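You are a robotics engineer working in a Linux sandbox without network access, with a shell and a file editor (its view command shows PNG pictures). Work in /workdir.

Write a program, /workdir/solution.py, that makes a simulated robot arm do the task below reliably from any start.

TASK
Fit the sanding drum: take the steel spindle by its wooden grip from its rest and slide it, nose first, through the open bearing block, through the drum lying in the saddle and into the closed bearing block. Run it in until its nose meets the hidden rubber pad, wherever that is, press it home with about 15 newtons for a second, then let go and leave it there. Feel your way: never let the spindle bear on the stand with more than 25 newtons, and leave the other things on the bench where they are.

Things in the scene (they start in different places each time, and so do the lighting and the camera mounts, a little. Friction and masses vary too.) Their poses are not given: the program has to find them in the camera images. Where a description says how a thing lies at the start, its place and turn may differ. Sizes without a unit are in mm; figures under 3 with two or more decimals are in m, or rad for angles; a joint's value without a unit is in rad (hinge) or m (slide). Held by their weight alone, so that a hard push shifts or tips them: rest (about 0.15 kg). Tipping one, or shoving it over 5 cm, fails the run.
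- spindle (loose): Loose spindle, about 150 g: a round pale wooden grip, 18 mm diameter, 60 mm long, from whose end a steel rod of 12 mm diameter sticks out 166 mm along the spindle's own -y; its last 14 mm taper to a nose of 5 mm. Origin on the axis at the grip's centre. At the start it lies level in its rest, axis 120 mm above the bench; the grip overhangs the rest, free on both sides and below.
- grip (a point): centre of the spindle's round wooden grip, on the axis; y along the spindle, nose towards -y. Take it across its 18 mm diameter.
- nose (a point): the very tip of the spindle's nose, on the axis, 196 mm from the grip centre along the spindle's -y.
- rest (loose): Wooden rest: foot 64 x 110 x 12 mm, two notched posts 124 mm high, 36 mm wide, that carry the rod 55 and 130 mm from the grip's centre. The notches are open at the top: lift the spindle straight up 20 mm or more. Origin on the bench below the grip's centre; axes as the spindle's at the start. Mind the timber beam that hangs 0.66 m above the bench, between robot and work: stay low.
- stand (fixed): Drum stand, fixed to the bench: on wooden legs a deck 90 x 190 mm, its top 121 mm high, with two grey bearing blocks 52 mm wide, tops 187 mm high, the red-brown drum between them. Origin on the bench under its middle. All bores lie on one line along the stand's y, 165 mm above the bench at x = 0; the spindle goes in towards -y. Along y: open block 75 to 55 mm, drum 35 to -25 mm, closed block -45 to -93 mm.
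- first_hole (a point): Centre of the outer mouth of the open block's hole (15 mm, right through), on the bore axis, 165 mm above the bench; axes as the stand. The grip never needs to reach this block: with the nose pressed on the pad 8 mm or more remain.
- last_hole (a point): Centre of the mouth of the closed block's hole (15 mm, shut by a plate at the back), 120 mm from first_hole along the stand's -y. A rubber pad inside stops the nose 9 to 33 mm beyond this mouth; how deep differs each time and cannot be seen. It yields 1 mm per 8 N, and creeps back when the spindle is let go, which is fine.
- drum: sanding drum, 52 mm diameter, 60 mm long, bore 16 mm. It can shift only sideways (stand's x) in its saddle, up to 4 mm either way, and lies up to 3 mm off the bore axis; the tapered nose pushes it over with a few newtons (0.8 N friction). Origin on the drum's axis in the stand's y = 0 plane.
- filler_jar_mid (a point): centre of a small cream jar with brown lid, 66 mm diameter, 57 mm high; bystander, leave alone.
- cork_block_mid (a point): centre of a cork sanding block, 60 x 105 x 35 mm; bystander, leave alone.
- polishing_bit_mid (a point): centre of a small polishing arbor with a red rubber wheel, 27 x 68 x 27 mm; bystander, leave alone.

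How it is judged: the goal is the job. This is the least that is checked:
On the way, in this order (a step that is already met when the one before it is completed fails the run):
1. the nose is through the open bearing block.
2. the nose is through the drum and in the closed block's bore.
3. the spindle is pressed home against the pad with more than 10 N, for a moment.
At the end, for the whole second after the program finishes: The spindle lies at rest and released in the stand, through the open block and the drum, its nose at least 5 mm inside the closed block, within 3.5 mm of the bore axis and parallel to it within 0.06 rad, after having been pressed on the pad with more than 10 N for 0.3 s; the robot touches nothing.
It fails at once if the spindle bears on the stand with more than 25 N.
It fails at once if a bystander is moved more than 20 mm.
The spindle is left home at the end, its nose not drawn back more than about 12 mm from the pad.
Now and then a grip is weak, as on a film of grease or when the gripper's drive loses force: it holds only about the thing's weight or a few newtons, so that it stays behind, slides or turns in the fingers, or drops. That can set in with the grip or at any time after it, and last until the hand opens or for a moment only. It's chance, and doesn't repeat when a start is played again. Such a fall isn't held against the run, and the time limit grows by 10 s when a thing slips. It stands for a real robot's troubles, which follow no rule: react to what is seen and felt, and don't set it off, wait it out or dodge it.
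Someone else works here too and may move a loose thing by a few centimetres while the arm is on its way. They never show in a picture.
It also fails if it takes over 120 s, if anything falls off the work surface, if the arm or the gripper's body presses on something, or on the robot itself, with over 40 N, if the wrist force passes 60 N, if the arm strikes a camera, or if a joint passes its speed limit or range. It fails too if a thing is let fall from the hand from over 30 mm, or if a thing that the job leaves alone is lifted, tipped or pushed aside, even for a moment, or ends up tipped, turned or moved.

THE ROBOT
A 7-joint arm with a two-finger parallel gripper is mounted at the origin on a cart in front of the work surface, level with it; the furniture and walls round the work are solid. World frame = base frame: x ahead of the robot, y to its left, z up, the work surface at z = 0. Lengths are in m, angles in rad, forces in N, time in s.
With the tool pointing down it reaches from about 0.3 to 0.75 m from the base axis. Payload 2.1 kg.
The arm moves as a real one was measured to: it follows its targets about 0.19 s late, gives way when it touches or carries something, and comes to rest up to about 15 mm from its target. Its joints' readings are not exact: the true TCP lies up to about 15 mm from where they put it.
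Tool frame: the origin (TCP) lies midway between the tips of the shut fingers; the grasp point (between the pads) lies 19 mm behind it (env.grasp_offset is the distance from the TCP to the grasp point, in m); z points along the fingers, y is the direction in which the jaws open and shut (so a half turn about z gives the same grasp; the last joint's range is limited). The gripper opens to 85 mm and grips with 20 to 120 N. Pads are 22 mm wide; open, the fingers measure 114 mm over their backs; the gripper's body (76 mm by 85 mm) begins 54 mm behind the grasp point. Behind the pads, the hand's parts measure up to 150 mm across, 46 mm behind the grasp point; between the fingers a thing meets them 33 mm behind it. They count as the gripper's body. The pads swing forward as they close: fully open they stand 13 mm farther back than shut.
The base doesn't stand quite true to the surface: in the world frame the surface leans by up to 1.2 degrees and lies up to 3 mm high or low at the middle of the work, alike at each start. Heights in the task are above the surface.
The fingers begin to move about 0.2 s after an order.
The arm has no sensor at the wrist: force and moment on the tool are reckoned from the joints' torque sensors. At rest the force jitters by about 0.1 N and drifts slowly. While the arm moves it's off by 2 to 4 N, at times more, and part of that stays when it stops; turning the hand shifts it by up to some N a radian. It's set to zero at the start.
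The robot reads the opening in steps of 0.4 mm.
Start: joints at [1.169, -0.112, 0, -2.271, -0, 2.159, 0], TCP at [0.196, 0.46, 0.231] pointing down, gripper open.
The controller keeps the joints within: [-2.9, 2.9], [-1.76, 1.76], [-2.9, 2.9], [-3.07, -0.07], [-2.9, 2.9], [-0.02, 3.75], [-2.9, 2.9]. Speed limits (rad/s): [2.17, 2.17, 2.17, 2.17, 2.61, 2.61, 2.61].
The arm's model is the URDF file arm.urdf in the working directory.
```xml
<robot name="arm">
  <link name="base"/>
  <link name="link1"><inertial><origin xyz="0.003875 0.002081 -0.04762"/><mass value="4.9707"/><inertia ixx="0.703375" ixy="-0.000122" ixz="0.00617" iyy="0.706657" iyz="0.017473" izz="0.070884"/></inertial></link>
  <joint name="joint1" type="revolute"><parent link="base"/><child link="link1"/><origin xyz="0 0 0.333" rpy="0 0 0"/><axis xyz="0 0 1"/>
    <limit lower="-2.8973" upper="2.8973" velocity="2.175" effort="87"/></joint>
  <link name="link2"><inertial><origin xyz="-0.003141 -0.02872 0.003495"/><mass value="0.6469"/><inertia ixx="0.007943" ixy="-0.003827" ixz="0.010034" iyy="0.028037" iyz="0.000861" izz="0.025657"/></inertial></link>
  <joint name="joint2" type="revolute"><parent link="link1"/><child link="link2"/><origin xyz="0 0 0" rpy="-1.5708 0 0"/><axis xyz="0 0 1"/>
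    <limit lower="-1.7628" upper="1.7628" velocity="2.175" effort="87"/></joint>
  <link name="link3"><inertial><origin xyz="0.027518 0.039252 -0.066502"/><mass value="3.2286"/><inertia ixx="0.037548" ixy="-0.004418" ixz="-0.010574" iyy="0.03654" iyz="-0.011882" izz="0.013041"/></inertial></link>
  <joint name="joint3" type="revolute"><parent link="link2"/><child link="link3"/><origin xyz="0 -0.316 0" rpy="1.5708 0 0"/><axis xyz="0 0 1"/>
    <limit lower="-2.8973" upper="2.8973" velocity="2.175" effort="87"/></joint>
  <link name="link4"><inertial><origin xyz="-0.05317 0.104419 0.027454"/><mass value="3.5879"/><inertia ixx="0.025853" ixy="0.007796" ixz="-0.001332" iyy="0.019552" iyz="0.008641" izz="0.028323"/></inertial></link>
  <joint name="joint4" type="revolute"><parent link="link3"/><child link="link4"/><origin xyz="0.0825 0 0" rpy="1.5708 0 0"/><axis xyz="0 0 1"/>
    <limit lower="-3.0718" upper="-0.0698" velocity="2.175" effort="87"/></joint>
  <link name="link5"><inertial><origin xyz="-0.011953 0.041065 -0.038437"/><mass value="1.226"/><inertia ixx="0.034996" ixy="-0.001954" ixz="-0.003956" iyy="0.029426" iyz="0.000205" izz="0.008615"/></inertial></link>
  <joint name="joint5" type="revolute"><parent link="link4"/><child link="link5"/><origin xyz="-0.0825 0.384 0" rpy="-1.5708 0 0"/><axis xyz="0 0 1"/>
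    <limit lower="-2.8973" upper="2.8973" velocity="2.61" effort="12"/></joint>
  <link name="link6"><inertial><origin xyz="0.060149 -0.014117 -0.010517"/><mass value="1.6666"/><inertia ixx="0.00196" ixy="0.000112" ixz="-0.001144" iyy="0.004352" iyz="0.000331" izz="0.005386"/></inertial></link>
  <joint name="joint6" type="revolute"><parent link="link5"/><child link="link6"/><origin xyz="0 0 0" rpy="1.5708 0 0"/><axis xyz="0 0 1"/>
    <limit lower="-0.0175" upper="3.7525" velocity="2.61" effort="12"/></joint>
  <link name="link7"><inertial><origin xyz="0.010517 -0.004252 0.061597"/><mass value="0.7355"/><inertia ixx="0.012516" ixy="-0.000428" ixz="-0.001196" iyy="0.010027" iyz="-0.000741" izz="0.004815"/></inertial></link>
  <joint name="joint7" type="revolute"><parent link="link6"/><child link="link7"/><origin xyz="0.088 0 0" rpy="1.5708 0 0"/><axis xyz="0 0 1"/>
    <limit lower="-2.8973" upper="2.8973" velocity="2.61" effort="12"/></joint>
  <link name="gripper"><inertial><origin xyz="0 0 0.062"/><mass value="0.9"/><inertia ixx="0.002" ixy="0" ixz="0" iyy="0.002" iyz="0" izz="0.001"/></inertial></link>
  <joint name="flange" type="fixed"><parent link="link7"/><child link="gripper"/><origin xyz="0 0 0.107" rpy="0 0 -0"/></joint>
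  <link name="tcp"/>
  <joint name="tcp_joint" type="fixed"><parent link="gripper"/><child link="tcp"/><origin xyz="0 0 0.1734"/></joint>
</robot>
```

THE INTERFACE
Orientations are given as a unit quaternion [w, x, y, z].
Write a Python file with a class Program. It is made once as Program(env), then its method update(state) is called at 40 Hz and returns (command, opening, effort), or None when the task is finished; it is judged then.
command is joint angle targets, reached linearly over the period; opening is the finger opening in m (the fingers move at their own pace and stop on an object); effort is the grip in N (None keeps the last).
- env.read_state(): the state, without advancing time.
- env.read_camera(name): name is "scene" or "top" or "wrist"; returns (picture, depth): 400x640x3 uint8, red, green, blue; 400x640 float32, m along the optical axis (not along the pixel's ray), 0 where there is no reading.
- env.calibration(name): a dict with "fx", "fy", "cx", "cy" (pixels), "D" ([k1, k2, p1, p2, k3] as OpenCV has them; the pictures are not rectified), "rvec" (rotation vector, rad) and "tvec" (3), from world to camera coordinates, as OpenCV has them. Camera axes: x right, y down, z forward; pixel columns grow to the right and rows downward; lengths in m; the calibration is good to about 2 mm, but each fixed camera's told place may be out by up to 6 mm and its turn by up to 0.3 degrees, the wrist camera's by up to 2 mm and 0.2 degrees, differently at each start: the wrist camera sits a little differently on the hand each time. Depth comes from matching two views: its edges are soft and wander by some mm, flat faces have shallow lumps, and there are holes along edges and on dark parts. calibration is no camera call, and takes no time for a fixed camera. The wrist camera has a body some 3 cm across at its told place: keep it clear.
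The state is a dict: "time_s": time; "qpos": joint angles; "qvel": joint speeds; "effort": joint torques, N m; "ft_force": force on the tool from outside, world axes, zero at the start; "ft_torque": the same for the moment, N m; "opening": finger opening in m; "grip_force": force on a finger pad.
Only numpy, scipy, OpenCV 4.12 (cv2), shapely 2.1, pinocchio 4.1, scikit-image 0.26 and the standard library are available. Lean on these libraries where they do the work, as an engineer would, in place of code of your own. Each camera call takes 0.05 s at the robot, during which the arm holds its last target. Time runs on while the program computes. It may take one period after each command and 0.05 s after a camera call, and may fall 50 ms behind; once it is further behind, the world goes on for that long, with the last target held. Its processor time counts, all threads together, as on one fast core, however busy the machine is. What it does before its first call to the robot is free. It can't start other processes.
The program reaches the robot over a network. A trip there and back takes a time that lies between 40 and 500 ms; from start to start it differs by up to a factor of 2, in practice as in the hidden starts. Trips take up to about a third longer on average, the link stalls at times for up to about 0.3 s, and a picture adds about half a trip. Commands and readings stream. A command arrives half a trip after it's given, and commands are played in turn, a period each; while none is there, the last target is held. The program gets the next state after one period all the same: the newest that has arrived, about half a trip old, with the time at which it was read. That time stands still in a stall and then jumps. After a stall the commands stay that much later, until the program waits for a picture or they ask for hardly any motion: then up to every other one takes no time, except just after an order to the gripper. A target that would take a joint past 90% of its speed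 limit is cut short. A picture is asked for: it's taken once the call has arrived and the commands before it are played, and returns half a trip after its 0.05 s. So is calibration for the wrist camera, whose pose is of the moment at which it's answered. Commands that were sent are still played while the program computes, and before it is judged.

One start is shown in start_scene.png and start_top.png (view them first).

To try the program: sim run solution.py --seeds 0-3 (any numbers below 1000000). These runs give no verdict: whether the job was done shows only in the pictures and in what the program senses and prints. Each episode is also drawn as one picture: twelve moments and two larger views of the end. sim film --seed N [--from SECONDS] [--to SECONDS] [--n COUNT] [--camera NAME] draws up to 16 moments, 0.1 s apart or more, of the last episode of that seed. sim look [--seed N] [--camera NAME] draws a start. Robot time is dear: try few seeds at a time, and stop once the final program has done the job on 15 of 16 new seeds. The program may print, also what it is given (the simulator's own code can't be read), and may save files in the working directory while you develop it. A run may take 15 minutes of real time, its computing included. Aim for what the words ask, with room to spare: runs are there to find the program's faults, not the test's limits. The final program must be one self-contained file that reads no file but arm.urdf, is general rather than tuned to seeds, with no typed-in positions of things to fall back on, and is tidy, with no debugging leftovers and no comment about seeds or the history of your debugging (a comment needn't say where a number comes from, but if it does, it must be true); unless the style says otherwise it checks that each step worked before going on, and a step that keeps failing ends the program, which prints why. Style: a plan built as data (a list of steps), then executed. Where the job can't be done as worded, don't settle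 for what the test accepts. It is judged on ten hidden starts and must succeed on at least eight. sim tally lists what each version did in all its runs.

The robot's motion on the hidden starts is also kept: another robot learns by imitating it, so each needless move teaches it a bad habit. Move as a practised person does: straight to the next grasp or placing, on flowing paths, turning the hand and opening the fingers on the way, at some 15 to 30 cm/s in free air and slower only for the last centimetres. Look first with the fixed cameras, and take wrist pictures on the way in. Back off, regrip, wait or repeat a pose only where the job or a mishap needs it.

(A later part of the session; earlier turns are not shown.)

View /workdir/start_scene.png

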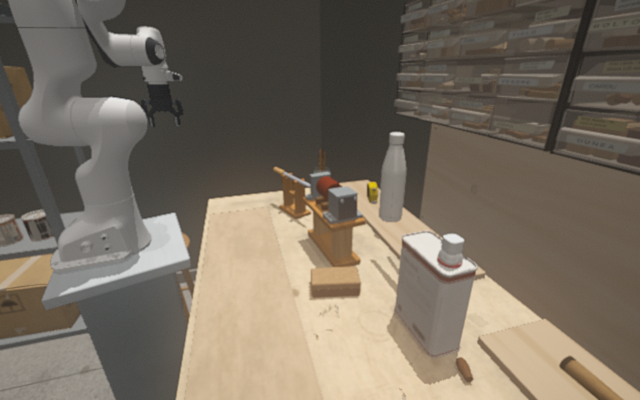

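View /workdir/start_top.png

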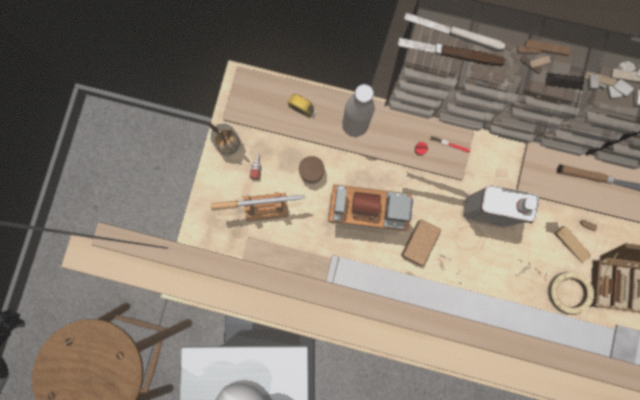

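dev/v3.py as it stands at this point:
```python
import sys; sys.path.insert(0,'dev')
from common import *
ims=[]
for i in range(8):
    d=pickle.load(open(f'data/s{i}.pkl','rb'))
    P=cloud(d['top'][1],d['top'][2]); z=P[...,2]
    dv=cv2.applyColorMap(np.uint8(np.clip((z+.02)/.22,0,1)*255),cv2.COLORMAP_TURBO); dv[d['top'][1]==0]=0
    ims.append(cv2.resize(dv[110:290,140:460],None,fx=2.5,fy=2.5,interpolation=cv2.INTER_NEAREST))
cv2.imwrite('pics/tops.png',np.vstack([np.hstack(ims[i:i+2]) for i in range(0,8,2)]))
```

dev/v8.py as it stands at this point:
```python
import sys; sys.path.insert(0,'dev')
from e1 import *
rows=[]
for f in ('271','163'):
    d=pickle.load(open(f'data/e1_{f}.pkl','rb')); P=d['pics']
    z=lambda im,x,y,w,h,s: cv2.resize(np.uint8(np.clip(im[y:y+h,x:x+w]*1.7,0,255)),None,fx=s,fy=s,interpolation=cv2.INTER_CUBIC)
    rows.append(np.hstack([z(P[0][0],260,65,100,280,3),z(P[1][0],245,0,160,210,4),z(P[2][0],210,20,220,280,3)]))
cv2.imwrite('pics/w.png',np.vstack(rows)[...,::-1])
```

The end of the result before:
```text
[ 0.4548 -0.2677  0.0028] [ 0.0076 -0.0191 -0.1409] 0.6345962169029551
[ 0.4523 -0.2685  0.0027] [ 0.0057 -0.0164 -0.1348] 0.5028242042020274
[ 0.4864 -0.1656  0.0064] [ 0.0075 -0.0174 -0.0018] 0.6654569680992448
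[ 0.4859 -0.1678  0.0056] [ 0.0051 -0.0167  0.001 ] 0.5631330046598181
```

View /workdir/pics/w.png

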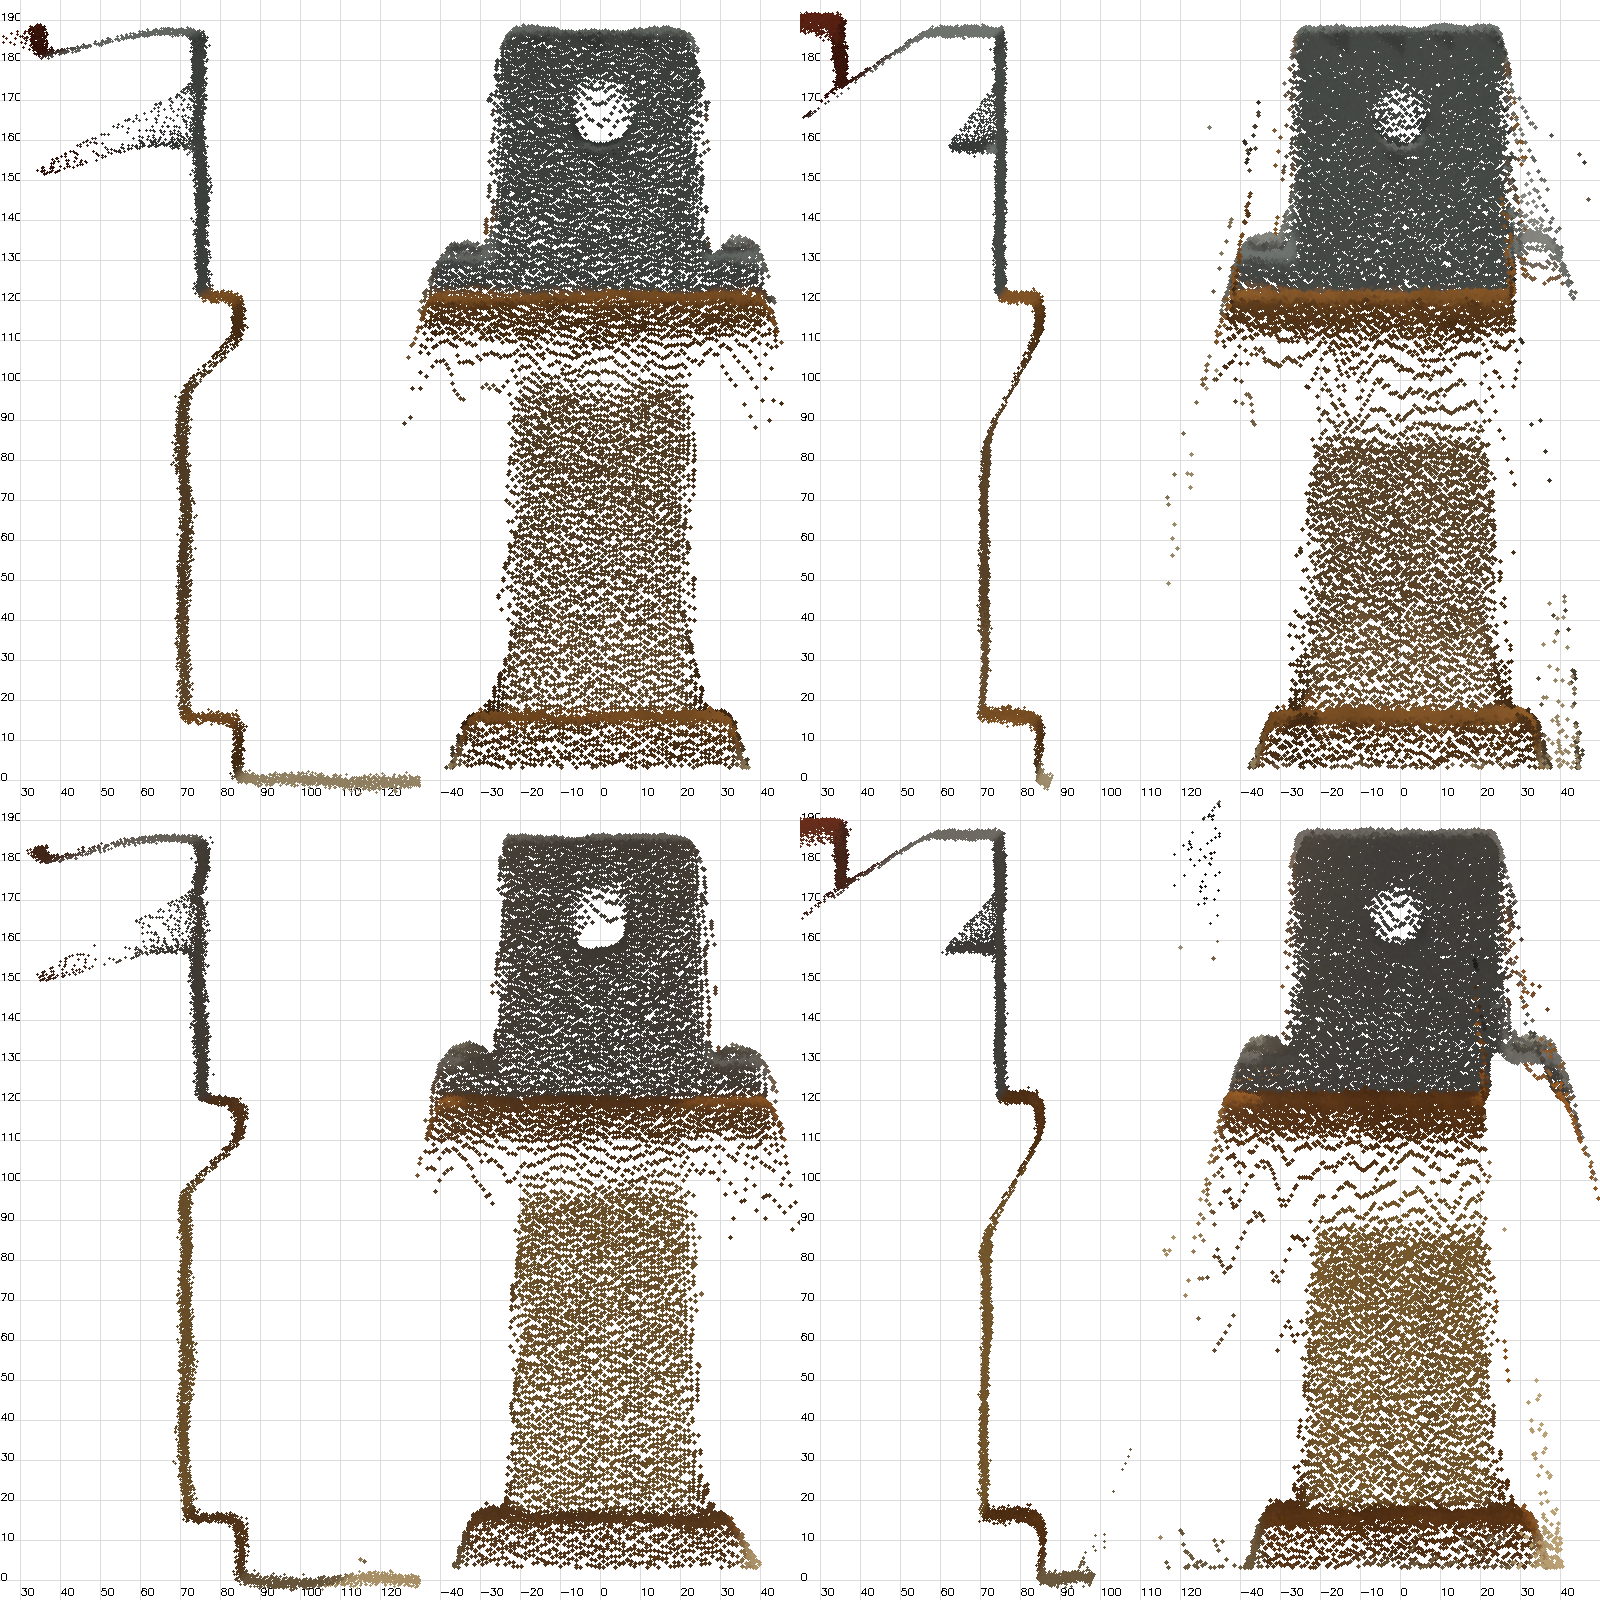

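```bash
cd /workdir; cat > dev/p1_vision.py <<'E'
"""Fit the sanding drum: take the spindle from its rest and press it home in the stand.

The hand takes the grip pitched well forward, so that the wrist camera sees the
spindle and the stand in one picture; lining them up then needs no exact
kinematics. The arm's stiffness and friction are fed forward, which makes it
track closely while it stays soft enough for the tapered nose to find the bores.

Poses are pinocchio SE3 in the world frame; units are m, rad, N and s.
"""
from collections import Counter, namedtuple

import cv2
import numpy as np
import pinocchio as pin
from scipy import ndimage
from scipy.optimize import least_squares

cv2.setNumThreads(1)

DT = 0.025
UP = np.array([0.0, 0.0, 1.0])

# The spindle, along its own y from the centre of the grip.
GRIP_HALF, GRIP_RADIUS, ROD_RADIUS = 0.030, 0.009, 0.006
NOSE, TAPER, NOSE_RADIUS = 0.196, 0.014, 0.0025
REST_HEIGHT = 0.120

# The stand, in its own frame. A nose's "depth" counts from the first hole inwards.
BORE_HEIGHT, FIRST_HOLE = 0.165, 0.075
DRUM_DEPTH, LAST_HOLE_DEPTH = 0.040, 0.120
PAD_NEAREST, PAD_FARTHEST = LAST_HOLE_DEPTH + 0.009, LAST_HOLE_DEPTH + 0.033


class Mishap(Exception):
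    """A step did not work."""


# ------------------------------------------------------------------ geometry

def place(x=0.0, y=0.0, z=0.0, yaw=0.0):
    return pin.SE3(pin.exp3(UP * yaw), np.array([x, y, z], float))


def shifted(pose, offset):
    return pin.SE3(pose.rotation, pose.translation + offset)


def to_world(pose, points):
    return np.asarray(points) @ pose.rotation.T + pose.translation


def to_local(pose, points):
    return (np.asarray(points) - pose.translation) @ pose.rotation


def unit(v):
    return v / np.maximum(np.linalg.norm(v, axis=-1, keepdims=True), 1e-9)


def axis_frame(origin, y):
    """The frame with the given y axis whose x axis is level."""
    y = unit(y)
    x = unit(np.cross(y, UP))
    return pin.SE3(np.c_[x, y, np.cross(x, y)], np.array(origin))


def nose_of(spindle):
    return to_world(spindle, [0, -NOSE, 0])


def angle_between(a, b):
    """Angle between the y axes of two poses."""
    return np.arccos(np.clip(a.rotation[:, 1] @ b.rotation[:, 1], -1, 1))


def blend(a, b, u):
    turn = pin.log3(a.rotation.T @ b.rotation)
    return pin.SE3(a.rotation @ pin.exp3(u * turn),
                   a.translation + u * (b.translation - a.translation))


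def ease(u):
    u = np.clip(u, 0, 1)
    return u ** 3 * (10 - 15 * u + 6 * u * u)


def box_distance(points, boxes):
    """Signed distance to the nearest of some boxes (x0, x1, y0, y1, z0, z1)."""
    low, high = boxes[:, ::2], boxes[:, 1::2]
    d = np.abs(points[:, None] - (low + high) / 2) - (high - low) / 2
    return (np.linalg.norm(np.maximum(d, 0), axis=2) + np.minimum(d.max(axis=2), 0)).min(axis=1)


# -------------------------------------------------------------------- vision

def camera_pose(calibration):
    rotation = pin.exp3(np.asarray(calibration["rvec"], float))
    return pin.SE3(rotation, np.asarray(calibration["tvec"], float)).inverse()


def woodiness(colours):
    """0 for grey steel, 1 for wood."""
    red, blue = colours[..., 0].astype(float), colours[..., 2].astype(float)
    return np.clip(((red - blue) / (red + blue + 1) - 0.1) / 0.2, 0, 1)


class View:
    """One picture with its depth, as seen from a known camera pose."""

    def __init__(self, picture, depth, calibration, pose):
        self.picture, self.depth, self.pose = picture, depth, pose
        c = calibration
        self.matrix = np.array([[c["fx"], 0, c["cx"]], [0, c["fy"], c["cy"]], [0, 0, 1]])
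        self.distortion = np.asarray(c["D"], float)
        self.smooth = cv2.GaussianBlur(picture.astype(np.float32), (0, 0), 0.6)
        self.nearest = cv2.erode(np.where(depth > 0, depth, 9).astype(np.float32), np.ones((3, 3)))
        rows, columns = np.nonzero(depth[::2, ::2] > 0)
        self.rows, self.columns = 2 * rows, 2 * columns
        rays = cv2.undistortPoints(np.c_[self.columns, self.rows].astype(np.float32)[:, None],
                                   self.matrix, self.distortion)[:, 0]
        self.ranges = depth[self.rows, self.columns]
        self.points = to_world(pose, np.c_[rays, np.ones(len(rays))] * self.ranges[:, None])
        self.colours = picture[self.rows, self.columns]

    def project(self, points):
        """Pixels of world points, and their depths."""
        local = to_local(self.pose, points)
        ray = local[..., :2] / np.maximum(local[..., 2:], 1e-3)
        r2 = np.minimum((ray ** 2).sum(axis=-1, keepdims=True), 2)
        k1, k2, _, _, k3 = self.distortion
        ray = ray * (1 + r2 * (k1 + r2 * (k2 + r2 * k3)))
        return ray * self.matrix[[0, 1], [0, 1]] + self.matrix[:2, 2], local[..., 2]

    def inside(self, pixels, margin=2):
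        size = np.array(self.depth.shape[::-1])
        return np.all((pixels > margin) & (pixels < size - 1 - margin), axis=-1)

    @staticmethod
    def sample(image, pixels, method=cv2.INTER_NEAREST):
        grid = np.atleast_2d(pixels[..., 0]), np.atleast_2d(pixels[..., 1])
        values = cv2.remap(image, *np.float32(grid), method, borderMode=cv2.BORDER_REPLICATE)
        return values.reshape(pixels.shape[:-1] + image.shape[2:])

    def match_edges(self, points, tangents, reach):
        """Look across model edges for edges in the picture, up to `reach` pixels away.

        Returns which points are in sight, their normals in the picture, the
        pixels found and a weight for each.
        """
        pixels, depths = self.project(points)
        along = unit(self.project(points + 1e-3 * tangents)[0] - pixels)
        normals = along[:, ::-1] * [1, -1]
        seen = self.inside(pixels) & (self.sample(self.nearest, pixels) > depths - 0.015)
        steps = np.arange(-reach - 1, reach + 1.01, 0.5)
        lines = pixels[:, None] + steps[:, None] * normals[:, None]
        profile = sum(self.sample(self.smooth, lines + k * along[:, None], cv2.INTER_LINEAR)
                      for k in (-1, 0, 1)) / 3
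        slope = np.linalg.norm(profile[:, 2:] - profile[:, :-2], axis=2)
        before, middle, after = slope[:, :-2], slope[:, 1:-1], slope[:, 2:]
        offsets = steps[2:-2]
        score = middle * (middle >= before) * (middle > after) * np.exp(-(offsets / reach) ** 2)
        best = np.arange(len(points)), score.argmax(axis=1)
        bend = np.minimum(before[best] - 2 * middle[best] + after[best], -1e-6)
        offset = offsets[best[1]] + np.clip(0.25 * (before[best] - after[best]) / bend, -0.5, 0.5)
        weights = np.clip((score[best] - 1.5) / 6, 0, 1)
        return seen, normals, pixels + offset[:, None] * normals, weights


class StandModel:
    """The stand and the bench under it, as boxes and sharp edges."""

    FREE = [0, 1, 2, 3, 4, 5]
    BOXES = np.array([[-26, 26, 55, 75, 121, 187],      # open block
                      [-42, 42, 55, 75, 121, 130],      # its feet
                      [-26, 26, -93, -45, 121, 187],    # closed block
                      [-45, 45, -105, 85, 109, 121],    # deck
                      [-22, 22, -90, 70, 16, 109],      # legs
                      [-35, 35, -105, 84.5, 0, 16],     # base
                      [-900, 900, -900, 900, -50, 0]]) / 1000
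    EDGES = np.array([[-26, 75, 138, -26, 75, 185], [26, 75, 138, 26, 75, 185],
                      [-24, 75, 187, 24, 75, 187], [-24, 55, 187, 24, 55, 187],
                      [-40, 75, 121, 40, 75, 121],
                      [-45, 50, 121, -45, -20, 121], [45, 50, 121, 45, -20, 121],
                      [-24, -45, 187, 24, -45, 187], [-24, -93, 187, 24, -93, 187],
                      [-26, -47, 187, -26, -91, 187], [26, -47, 187, 26, -91, 187]]) / 1000

    def distance(self, points):
        return box_distance(points, self.BOXES)

    def select(self, points, eye, gate):
        near = np.flatnonzero((np.abs(points[:, 0]) < 0.13) & (np.abs(points[:, 1] - 0.07) < 0.18))
        on_stand = (np.abs(points[near, 0]) < 0.045 + gate) & (points[near, 1] < 0.085 + gate)
        chosen = points[np.r_[thin(near[on_stand], 700), thin(near[~on_stand], 400)]]
        return chosen[np.abs(self.distance(chosen)) < gate]

    def outline(self, eye):
        starts, ends = self.EDGES[:, :3], self.EDGES[:, 3:]
        points = np.linspace(starts, ends, 16, axis=1).reshape(-1, 3)
        return points, np.repeat(unit(ends - starts), 16, axis=0)

    def probes(self, eye):
        """Points of the surface that the depth picture should confirm."""
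        return np.array([[x, y, z] for x in (-0.016, 0.016)
                         for y, heights in ((0.075, np.arange(0.127, 0.182, 0.006)),
                                            (0.070, np.arange(0.030, 0.080, 0.010)))
                         for z in heights])


class SpindleModel:
    """The spindle as a solid of revolution; its roll is left alone."""

    FREE = [0, 1, 2, 3, 5]
    STATIONS = np.r_[np.linspace(0.026, -0.026, 14), np.linspace(-0.045, -0.193, 44)]

    @staticmethod
    def radius(y):
        rod = np.interp(y, [-NOSE, TAPER - NOSE], [NOSE_RADIUS, ROD_RADIUS])
        return np.where(y > -GRIP_HALF, GRIP_RADIUS, rod)

    def distance(self, points):
        y, radial = points[:, 1], np.hypot(points[:, 0], points[:, 2])
        rod = np.maximum(radial - self.radius(np.minimum(y, -0.1)), np.maximum(-NOSE - y, y))
        return np.minimum(rod, np.maximum(radial - GRIP_RADIUS, np.abs(y) - GRIP_HALF))

    def select(self, points, eye, gate):
        """Depth is blurred at the outline, so only the strip that faces the camera is used."""
        across = unit(np.cross(eye, [0, 1, 0]))
        points = points[np.abs(points @ across) < max(0.003, gate - 0.002)]
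        y = points[:, 1]
        clear_of_ends = (y > TAPER - NOSE) & (y < GRIP_HALF - 0.004) & (np.abs(y + 0.036) > 0.011)
        return thin(points[clear_of_ends & (np.abs(self.distance(points)) < gate)], 400)

    @staticmethod
    def ring(y, radius, angle):
        return np.stack(np.broadcast_arrays(radius * np.cos(angle), y, radius * np.sin(angle)), -1)

    def outline(self, eye):
        facing, radii = np.arctan2(eye[2], eye[0]), self.radius(self.STATIONS)
        grazing = np.arccos(np.minimum(radii / np.hypot(eye[0], eye[2]), 1))
        points = [self.ring(self.STATIONS, radii, facing + side * grazing) for side in (-1, 1)]
        tangents = [np.tile([0.0, 1.0, 0.0], (2 * len(radii), 1))]
        for y, radius, count in ((-NOSE, NOSE_RADIUS, 6), (-GRIP_HALF, GRIP_RADIUS, 12),
                                 (GRIP_HALF, GRIP_RADIUS, 6)):
            angles = facing + np.linspace(-0.8, 0.8, count) + (np.pi if eye[1] > y > 0 else 0)
            points.append(self.ring(y, radius, angles))
            tangents.append(self.ring(0.0, 1.0, angles + np.pi / 2))
        return np.vstack(points), np.vstack(tangents)

    def probes(self, eye):
        return self.ring(self.STATIONS, self.radius(self.STATIONS), np.arctan2(eye[2], eye[0]))


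STAND, SPINDLE = StandModel(), SpindleModel()

# Stages of a fit: how far off a depth point (m) and an edge (pixels, 0: no edges) may lie.
COARSE = ((0.030, 0), (0.015, 0), (0.008, 0))
FINE = ((0.006, 8), (0.004, 5), (0.003, 3), (0.003, 2))


def thin(items, count):
    return items[::max(1, -(-len(items) // count))]


def fit(view, model, pose, stages):
    """Refine a model's pose on the depth points and the edges of one view."""
    def moved(x):
        twist = np.zeros(6)
        twist[model.FREE] = x * 1e-3
        return pin.exp6(twist * [1, 1, 1, 8, 8, 8])

    nearby = view.points[np.linalg.norm(view.points - pose.translation, axis=1) < 0.3]
    for gate, reach in stages:
        eye = to_local(pose, view.pose.translation)
        points = model.select(to_local(pose, nearby), eye, gate)
        if reach:
            outline, tangents = model.outline(eye)
            seen, normals, found, weights = view.match_edges(
                to_world(pose, outline), tangents @ pose.rotation.T, reach)
            weights = weights * seen / (0.2 * reach)

        def residuals(x):
            step = moved(x)
            parts = [0.2 * x, model.distance(to_local(step, points)) / (0.5 * gate)]
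            if reach:
                pixels = view.project(to_world(pose * step, outline))[0]
                parts.append(weights * ((pixels - found) * normals).sum(axis=1))
            return np.concatenate(parts)

        start = np.zeros(len(model.FREE))
        pose = pose * moved(least_squares(residuals, start, loss="soft_l1", max_nfev=4).x)
    return pose


def support(view, model, pose):
    """How well a view bears a pose out, from 0 to 1: depth and edges must both agree."""
    eye = to_local(pose, view.pose.translation)
    pixels, depths = view.project(to_world(pose, model.probes(eye)))
    measured = view.sample(view.depth, pixels)
    in_sight = view.inside(pixels) & (measured > depths - 0.015)
    outline, tangents = model.outline(eye)
    outline = to_world(pose, outline)
    seen, _, found, weights = view.match_edges(outline, tangents @ pose.rotation.T, 2)
    sharp = (np.linalg.norm(found - view.project(outline)[0], axis=1) < 1.2) & (weights > 0.1)
    return min((in_sight & (np.abs(measured - depths) < 0.004)).sum() / max(in_sight.sum(), 14),
               (seen & sharp).sum() / max(seen.sum(), 30))


def spindle_guesses(view, wanted, count):
    """Likely spindle poses among the wanted points: a thin straight ridge, steel then wood."""
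    chosen = np.flatnonzero(wanted)
    if len(chosen) < 20:
        return []
    chosen = thin(chosen, 12000)
    pixels, ranges = np.c_[view.columns[chosen], view.rows[chosen]], view.ranges[chosen]
    span = (0.013 * view.matrix[0, 0] / ranges)[:, None]
    ridge = np.zeros(len(chosen), bool)
    for angle in np.arange(4) * np.pi / 4:
        sides = [view.sample(view.depth, pixels + k * span * [np.cos(angle), np.sin(angle)])
                 for k in (-1, 1)]
        sides = [np.where(side > 0, side - ranges, 0.02) for side in sides]
        ridge |= (np.minimum(*sides) > 0.003) & (sides[0] + sides[1] > 0.016)
    chosen = chosen[ridge]
    if len(chosen) < 20:
        return []
    cells = np.round(view.points[chosen] / 0.003).astype(int)
    chosen = thin(chosen[np.unique(cells, axis=0, return_index=True)[1]], 2000)
    points, wood = view.points[chosen], woodiness(view.colours[chosen])
    points = points + ROD_RADIUS * unit(points - view.pose.translation)

    pitch, bins = 0.005, 120
    y = np.arange(-44, 11) * pitch + pitch / 2
    on_grip, on_rod = np.abs(y) < GRIP_HALF, (y < -GRIP_HALF) & (y > -NOSE)
    beyond = ~on_grip & ~on_rod
    kernels = 1.0 * on_rod - 0.5 * on_grip - beyond, 1.5 * on_grip - 0.5 * on_rod - beyond
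    pairs = np.random.default_rng(0).integers(len(points), size=(6000, 2))
    gaps = np.linalg.norm(points[pairs[:, 0]] - points[pairs[:, 1]], axis=1)
    ranked = []
    for i, j in pairs[(gaps > 0.05) & (gaps < 0.2) & (wood[pairs[:, 0]] < 0.5)][:400]:
        axis = unit(points[j] - points[i])
        offsets = points - points[i]
        along = offsets @ axis
        close = ((offsets ** 2).sum(axis=1) - along ** 2 < 0.005 ** 2) & (np.abs(along) < 0.29)
        index = (along[close] / pitch + bins / 2).astype(int)
        hits = np.bincount(index, minlength=bins)
        wooden = np.bincount(index, wood[close], bins) / np.maximum(hits, 1)
        for sign in (1, -1):
            score = (np.correlate(((hits > 0) - wooden)[::sign], kernels[0])
                     + np.correlate(wooden[::sign], kernels[1]))
            centre = (score.argmax() + 44 - bins / 2) * pitch
            ranked.append((score.max(), points[i] + sign * centre * axis, sign * axis))
    guesses = []
    for _, origin, axis in sorted(ranked, key=lambda r: -r[0])[:60]:
        if all(np.linalg.norm(origin - g.translation) > 0.02 for g in guesses):
            guesses.append(axis_frame(origin, axis))
    return guesses[:count]


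def fit_spindle(view, guess, stages=FINE):
    """The spindle's pose near a guess, or None if the view doesn't bear it out."""
    pose = fit(view, SPINDLE, guess, stages)
    if support(view, SPINDLE, pose) < 0.6:
        return None
    return axis_frame(pose.translation, pose.rotation[:, 1])


def find_spindle(view, wanted):
    for guess in spindle_guesses(view, wanted, 4):
        pose = fit_spindle(view, guess, COARSE[2:] + FINE[:1] + FINE)
        if pose is not None:
            return pose
    return None


def fit_stand(view, guess):
    """The stand's pose near a guess, or None if the view doesn't bear it out."""
    pose = fit(view, STAND, guess, COARSE + FINE)
    return pose if support(view, STAND, pose) > 0.5 else None


class Overhead:
    """A height map of the work area from the top camera, searched with templates."""

    CELL, CORNER, SHAPE = 0.004, np.array([0.25, -0.55]), (120, 220)

    def __init__(self, view):
        cells = np.round((view.points[:, :2] - self.CORNER) / self.CELL).astype(int)
        heights = view.points[:, 2]
        keep = np.all((cells >= 0) & (cells < self.SHAPE), axis=1) & (np.abs(heights - 0.1) < 0.15)
        cells, heights = cells[keep], heights[keep]
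        self.height = np.zeros(self.SHAPE, np.float32)
        np.maximum.at(self.height, tuple(cells.T), heights - np.median(heights[heights < 0.03]))
        self.view = view
        self.grid = np.dstack([*np.indices(self.SHAPE), np.zeros(self.SHAPE)]) * self.CELL
        self.grid[..., :2] += self.CORNER

    @staticmethod
    def strip(x, y, width, y0, y1):
        return (np.abs(x) < width / 2) & (y > y0) & (y < y1)

    def search(self, layers, template):
        """The level pose at which a template best matches the layers, and its score."""
        u, v = (np.indices((73, 73)) - 36) * self.CELL

        def best_at(yaw):
            c, s = np.cos(yaw), np.sin(yaw)
            score = sum(cv2.filter2D(np.float32(layer), -1, np.float32(kernel),
                                     borderType=cv2.BORDER_CONSTANT)
                        for layer, kernel in zip(layers, template(c * u + s * v, c * v - s * u)))
            return score.max(), yaw, np.unravel_index(score.argmax(), score.shape)

        _, yaw, _ = max(map(best_at, np.arange(-np.pi, np.pi, 0.12)))
        score, yaw, cell = max(map(best_at, yaw + np.arange(-0.1, 0.11, 0.02)))
        return place(*self.grid[cell], yaw), score

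    def stand(self):
        def template(x, y):
            tops = sum(self.strip(x, y, 0.052, *span) for span in
                       ((0.055, 0.075), (-0.025, 0.035), (-0.093, -0.045)))
            deck = self.strip(x, y, 0.09, -0.105, 0.085)
            return 2.0 * tops - deck, deck - 0.5 * self.strip(x, y, 0.13, -0.125, 0.105)

        pose, score = self.search([np.abs(self.height - 0.185) < 0.025, self.height > 0.09], template)
        if score < 450:
            raise Mishap("the top camera doesn't show the stand")
        return pose

    def spindle(self, stand):
        middle = (NOSE - GRIP_HALF) / 2

        def template(x, y):
            y = y - middle
            body = (self.strip(x, y, 0.016, -0.19, 0.03) | self.strip(x, y, 0.036, -0.063, -0.047)
                    | self.strip(x, y, 0.036, -0.138, -0.122))
            grip, rod = self.strip(x, y, 0.012, -0.028, 0.028), self.strip(x, y, 0.008, -0.18, -0.035)
            return (1.5 * body - 0.5 * self.strip(x, y, 0.07, -0.22, 0.055),
                    50 * (grip / grip.sum() - rod / rod.sum()))

        local = to_local(stand, self.grid)
        raised = np.where(self.height > 0.15, -1.0, self.height > 0.07)
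        raised[self.strip(local[..., 0], local[..., 1], 0.11, -0.115, 0.1)] = 0
        pixels = self.view.project(self.grid + REST_HEIGHT * UP)[0]
        wood = woodiness(self.view.sample(self.view.picture, pixels, cv2.INTER_LINEAR))
        pose, score = self.search([raised, wood], template)
        if score < 60:
            raise Mishap("the top camera doesn't show the spindle in its rest")
        return pose * place(y=middle, z=REST_HEIGHT)
E
sed -i 's/        rows, columns = np.nonzero(depth\[::2, ::2\] > 0)/        rows, columns = np.nonzero(depth[::step, ::step] > 0)/; s/self.rows, self.columns = 2 \* rows, 2 \* columns/self.rows, self.columns = step * rows, step * columns/; s/def __init__(self, picture, depth, calibration, pose):/def __init__(self, picture, depth, calibration, pose, step=2):/' dev/p1_vision.py
cat > dev/draw.py <<'E'
import numpy as np, cv2
def overlay(S,v,items,s=2):
    im=cv2.resize(np.uint8(np.clip(v.picture*1.4,0,255)),None,fx=s,fy=s,interpolation=cv2.INTER_CUBIC)[...,::-1].copy()
    for model,T in items:
        if T is None: continue
        o,t=model.outline(S.to_local(T,v.pose.translation)); o=S.to_world(T,o)
        seen,n,f,w=v.match_edges(o,t@T.rotation.T,2); px=v.project(o)[0]
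        for p,q,se,ww in zip(px,f,seen,w):
            if se: cv2.circle(im,tuple(int(x*16) for x in (p+.5)*s-.5),12,(0,255,0) if ww>.1 and np.linalg.norm(p-q)<1.2 else (0,0,255),-1,cv2.LINE_AA,4)
    return im
E
cat > dev/t1.py <<'E'
import sys,time,pickle; sys.path.insert(0,'dev')
import p1_vision as S; from p1_vision import *; from draw import *
np.set_printoptions(precision=4,suppress=True,linewidth=200)
for i in range(8):
    d=pickle.load(open(f'data/s{i}.pkl','rb')); t=time.time(); v=View(*d['top'],camera_pose(d['top'][2]),1); o=Overhead(v); st=o.stand(); sp=o.spindle(st)
    print(st.translation,pin.rpy.matrixToRpy(st.rotation)[2].round(3),sp.translation,pin.rpy.matrixToRpy(sp.rotation)[2].round(3),time.time()-t)
ims=[]
for f in ('271','163'):
  d=pickle.load(open(f'data/e1_{f}.pkl','rb'))
  for k in range(3):
    p=d['pics'][k]; t0=time.time(); v=View(*p[:3],camera_pose(p[2])); t1=time.time()
    st=fit(v,STAND,pin.SE3(d['stand']),COARSE+FINE); t2=time.time()
    sp=find_spindle(v,v.ranges>0); t3=time.time()
    print(f,k,st.translation,pin.rpy.matrixToRpy(st.rotation),support(v,STAND,st),'%.2f %.2f %.2f'%(t1-t0,t2-t1,t3-t2))
    if sp is not None: print('     ',sp.translation,pin.rpy.matrixToRpy(sp.rotation),support(v,SPINDLE,sp),to_local(st,sp.translation),to_local(st,nose_of(sp)))
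    ims.append(overlay(S,v,[(STAND,st),(SPINDLE,sp)])[:,300:1050])
cv2.imwrite('pics/w.png',np.vstack([np.hstack(ims[:3]),np.hstack(ims[3:])]))
E
OMP_NUM_THREADS=1 python dev/t1.py
```

View /workdir/pics/w.png

```text
[ 0.446 -0.27   0.   ] -0.122 [0.5578 0.0206 0.12  ] 0.098 1.1280174255371094
[ 0.47  -0.162  0.   ] -0.002 [0.4809 0.1221 0.12  ] 0.518 1.1128478050231934
[ 0.418 -0.33   0.   ] -0.062 [0.5376 0.0653 0.12  ] 0.298 1.1021792888641357
[ 0.442 -0.242  0.   ] -0.042 [0.5017 0.0962 0.12  ] -0.142 1.0887515544891357
[ 0.454 -0.226  0.   ] 0.018 [0.3941 0.1594 0.12  ] 0.738 1.091721773147583
[ 0.51  -0.134  0.   ] -0.082 [0.5185 0.1482 0.12  ] 0.138 1.0834546089172363
[ 0.438 -0.338  0.   ] -0.042 [0.5139 0.0426 0.12  ] -0.242 1.0820958614349365
[ 0.474 -0.314  0.   ] -0.122 [0.5158 0.009  0.12  ] -0.022 1.065598726272583
271 0 [ 0.4451 -0.2657  0.0068] [ 0.0168  0.0918 -0.1279] 0.26865671641791045 0.02 0.28 0.20
      [0.56   0.0157 0.126 ] [0.008  0.     0.1056] 0.9071428571428571 [0.0667 0.2958 0.1209] [0.112  0.1052 0.1267]
271 1 [ 0.4552 -0.2676  0.0029] [ 0.0084 -0.0206 -0.138 ] 0.9375 0.02 0.36 0.22
      [0.5599 0.0165 0.1272] [0.0194 0.     0.1105] 0.9148936170212766 [0.0672 0.2968 0.1205] [0.1153 0.1068 0.1173]
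271 2 [ 0.4527 -0.2685  0.0026] [ 0.0059 -0.0166 -0.1336] 0.930635838150289 0.02 0.26 0.51
163 0 [ 0.4857 -0.1609  0.0032] [ 0.016  -0.0188  0.0006] 0.83 0.02 0.34 0.22
      [0.4921 0.118  0.1272] [0.0065 0.     0.5083] 0.8857142857142857 [0.0089 0.2809 0.1194] [0.1042 0.1096 0.1191]
163 1 [ 0.487  -0.1642  0.0048] [ 0.0132 -0.0195  0.0003] 0.8440366972477065 0.01 0.28 0.15
      [0.4904 0.12   0.1276] [-0.0018  0.      0.5069] 0.9327731092436975 [0.0059 0.2858 0.119 ] [0.1009 0.1144 0.1197]
163 2 [ 0.4853 -0.1669  0.0045] [ 0.01   -0.0159 -0.0005] 0.8554913294797688 0.02 0.25 0.43
```

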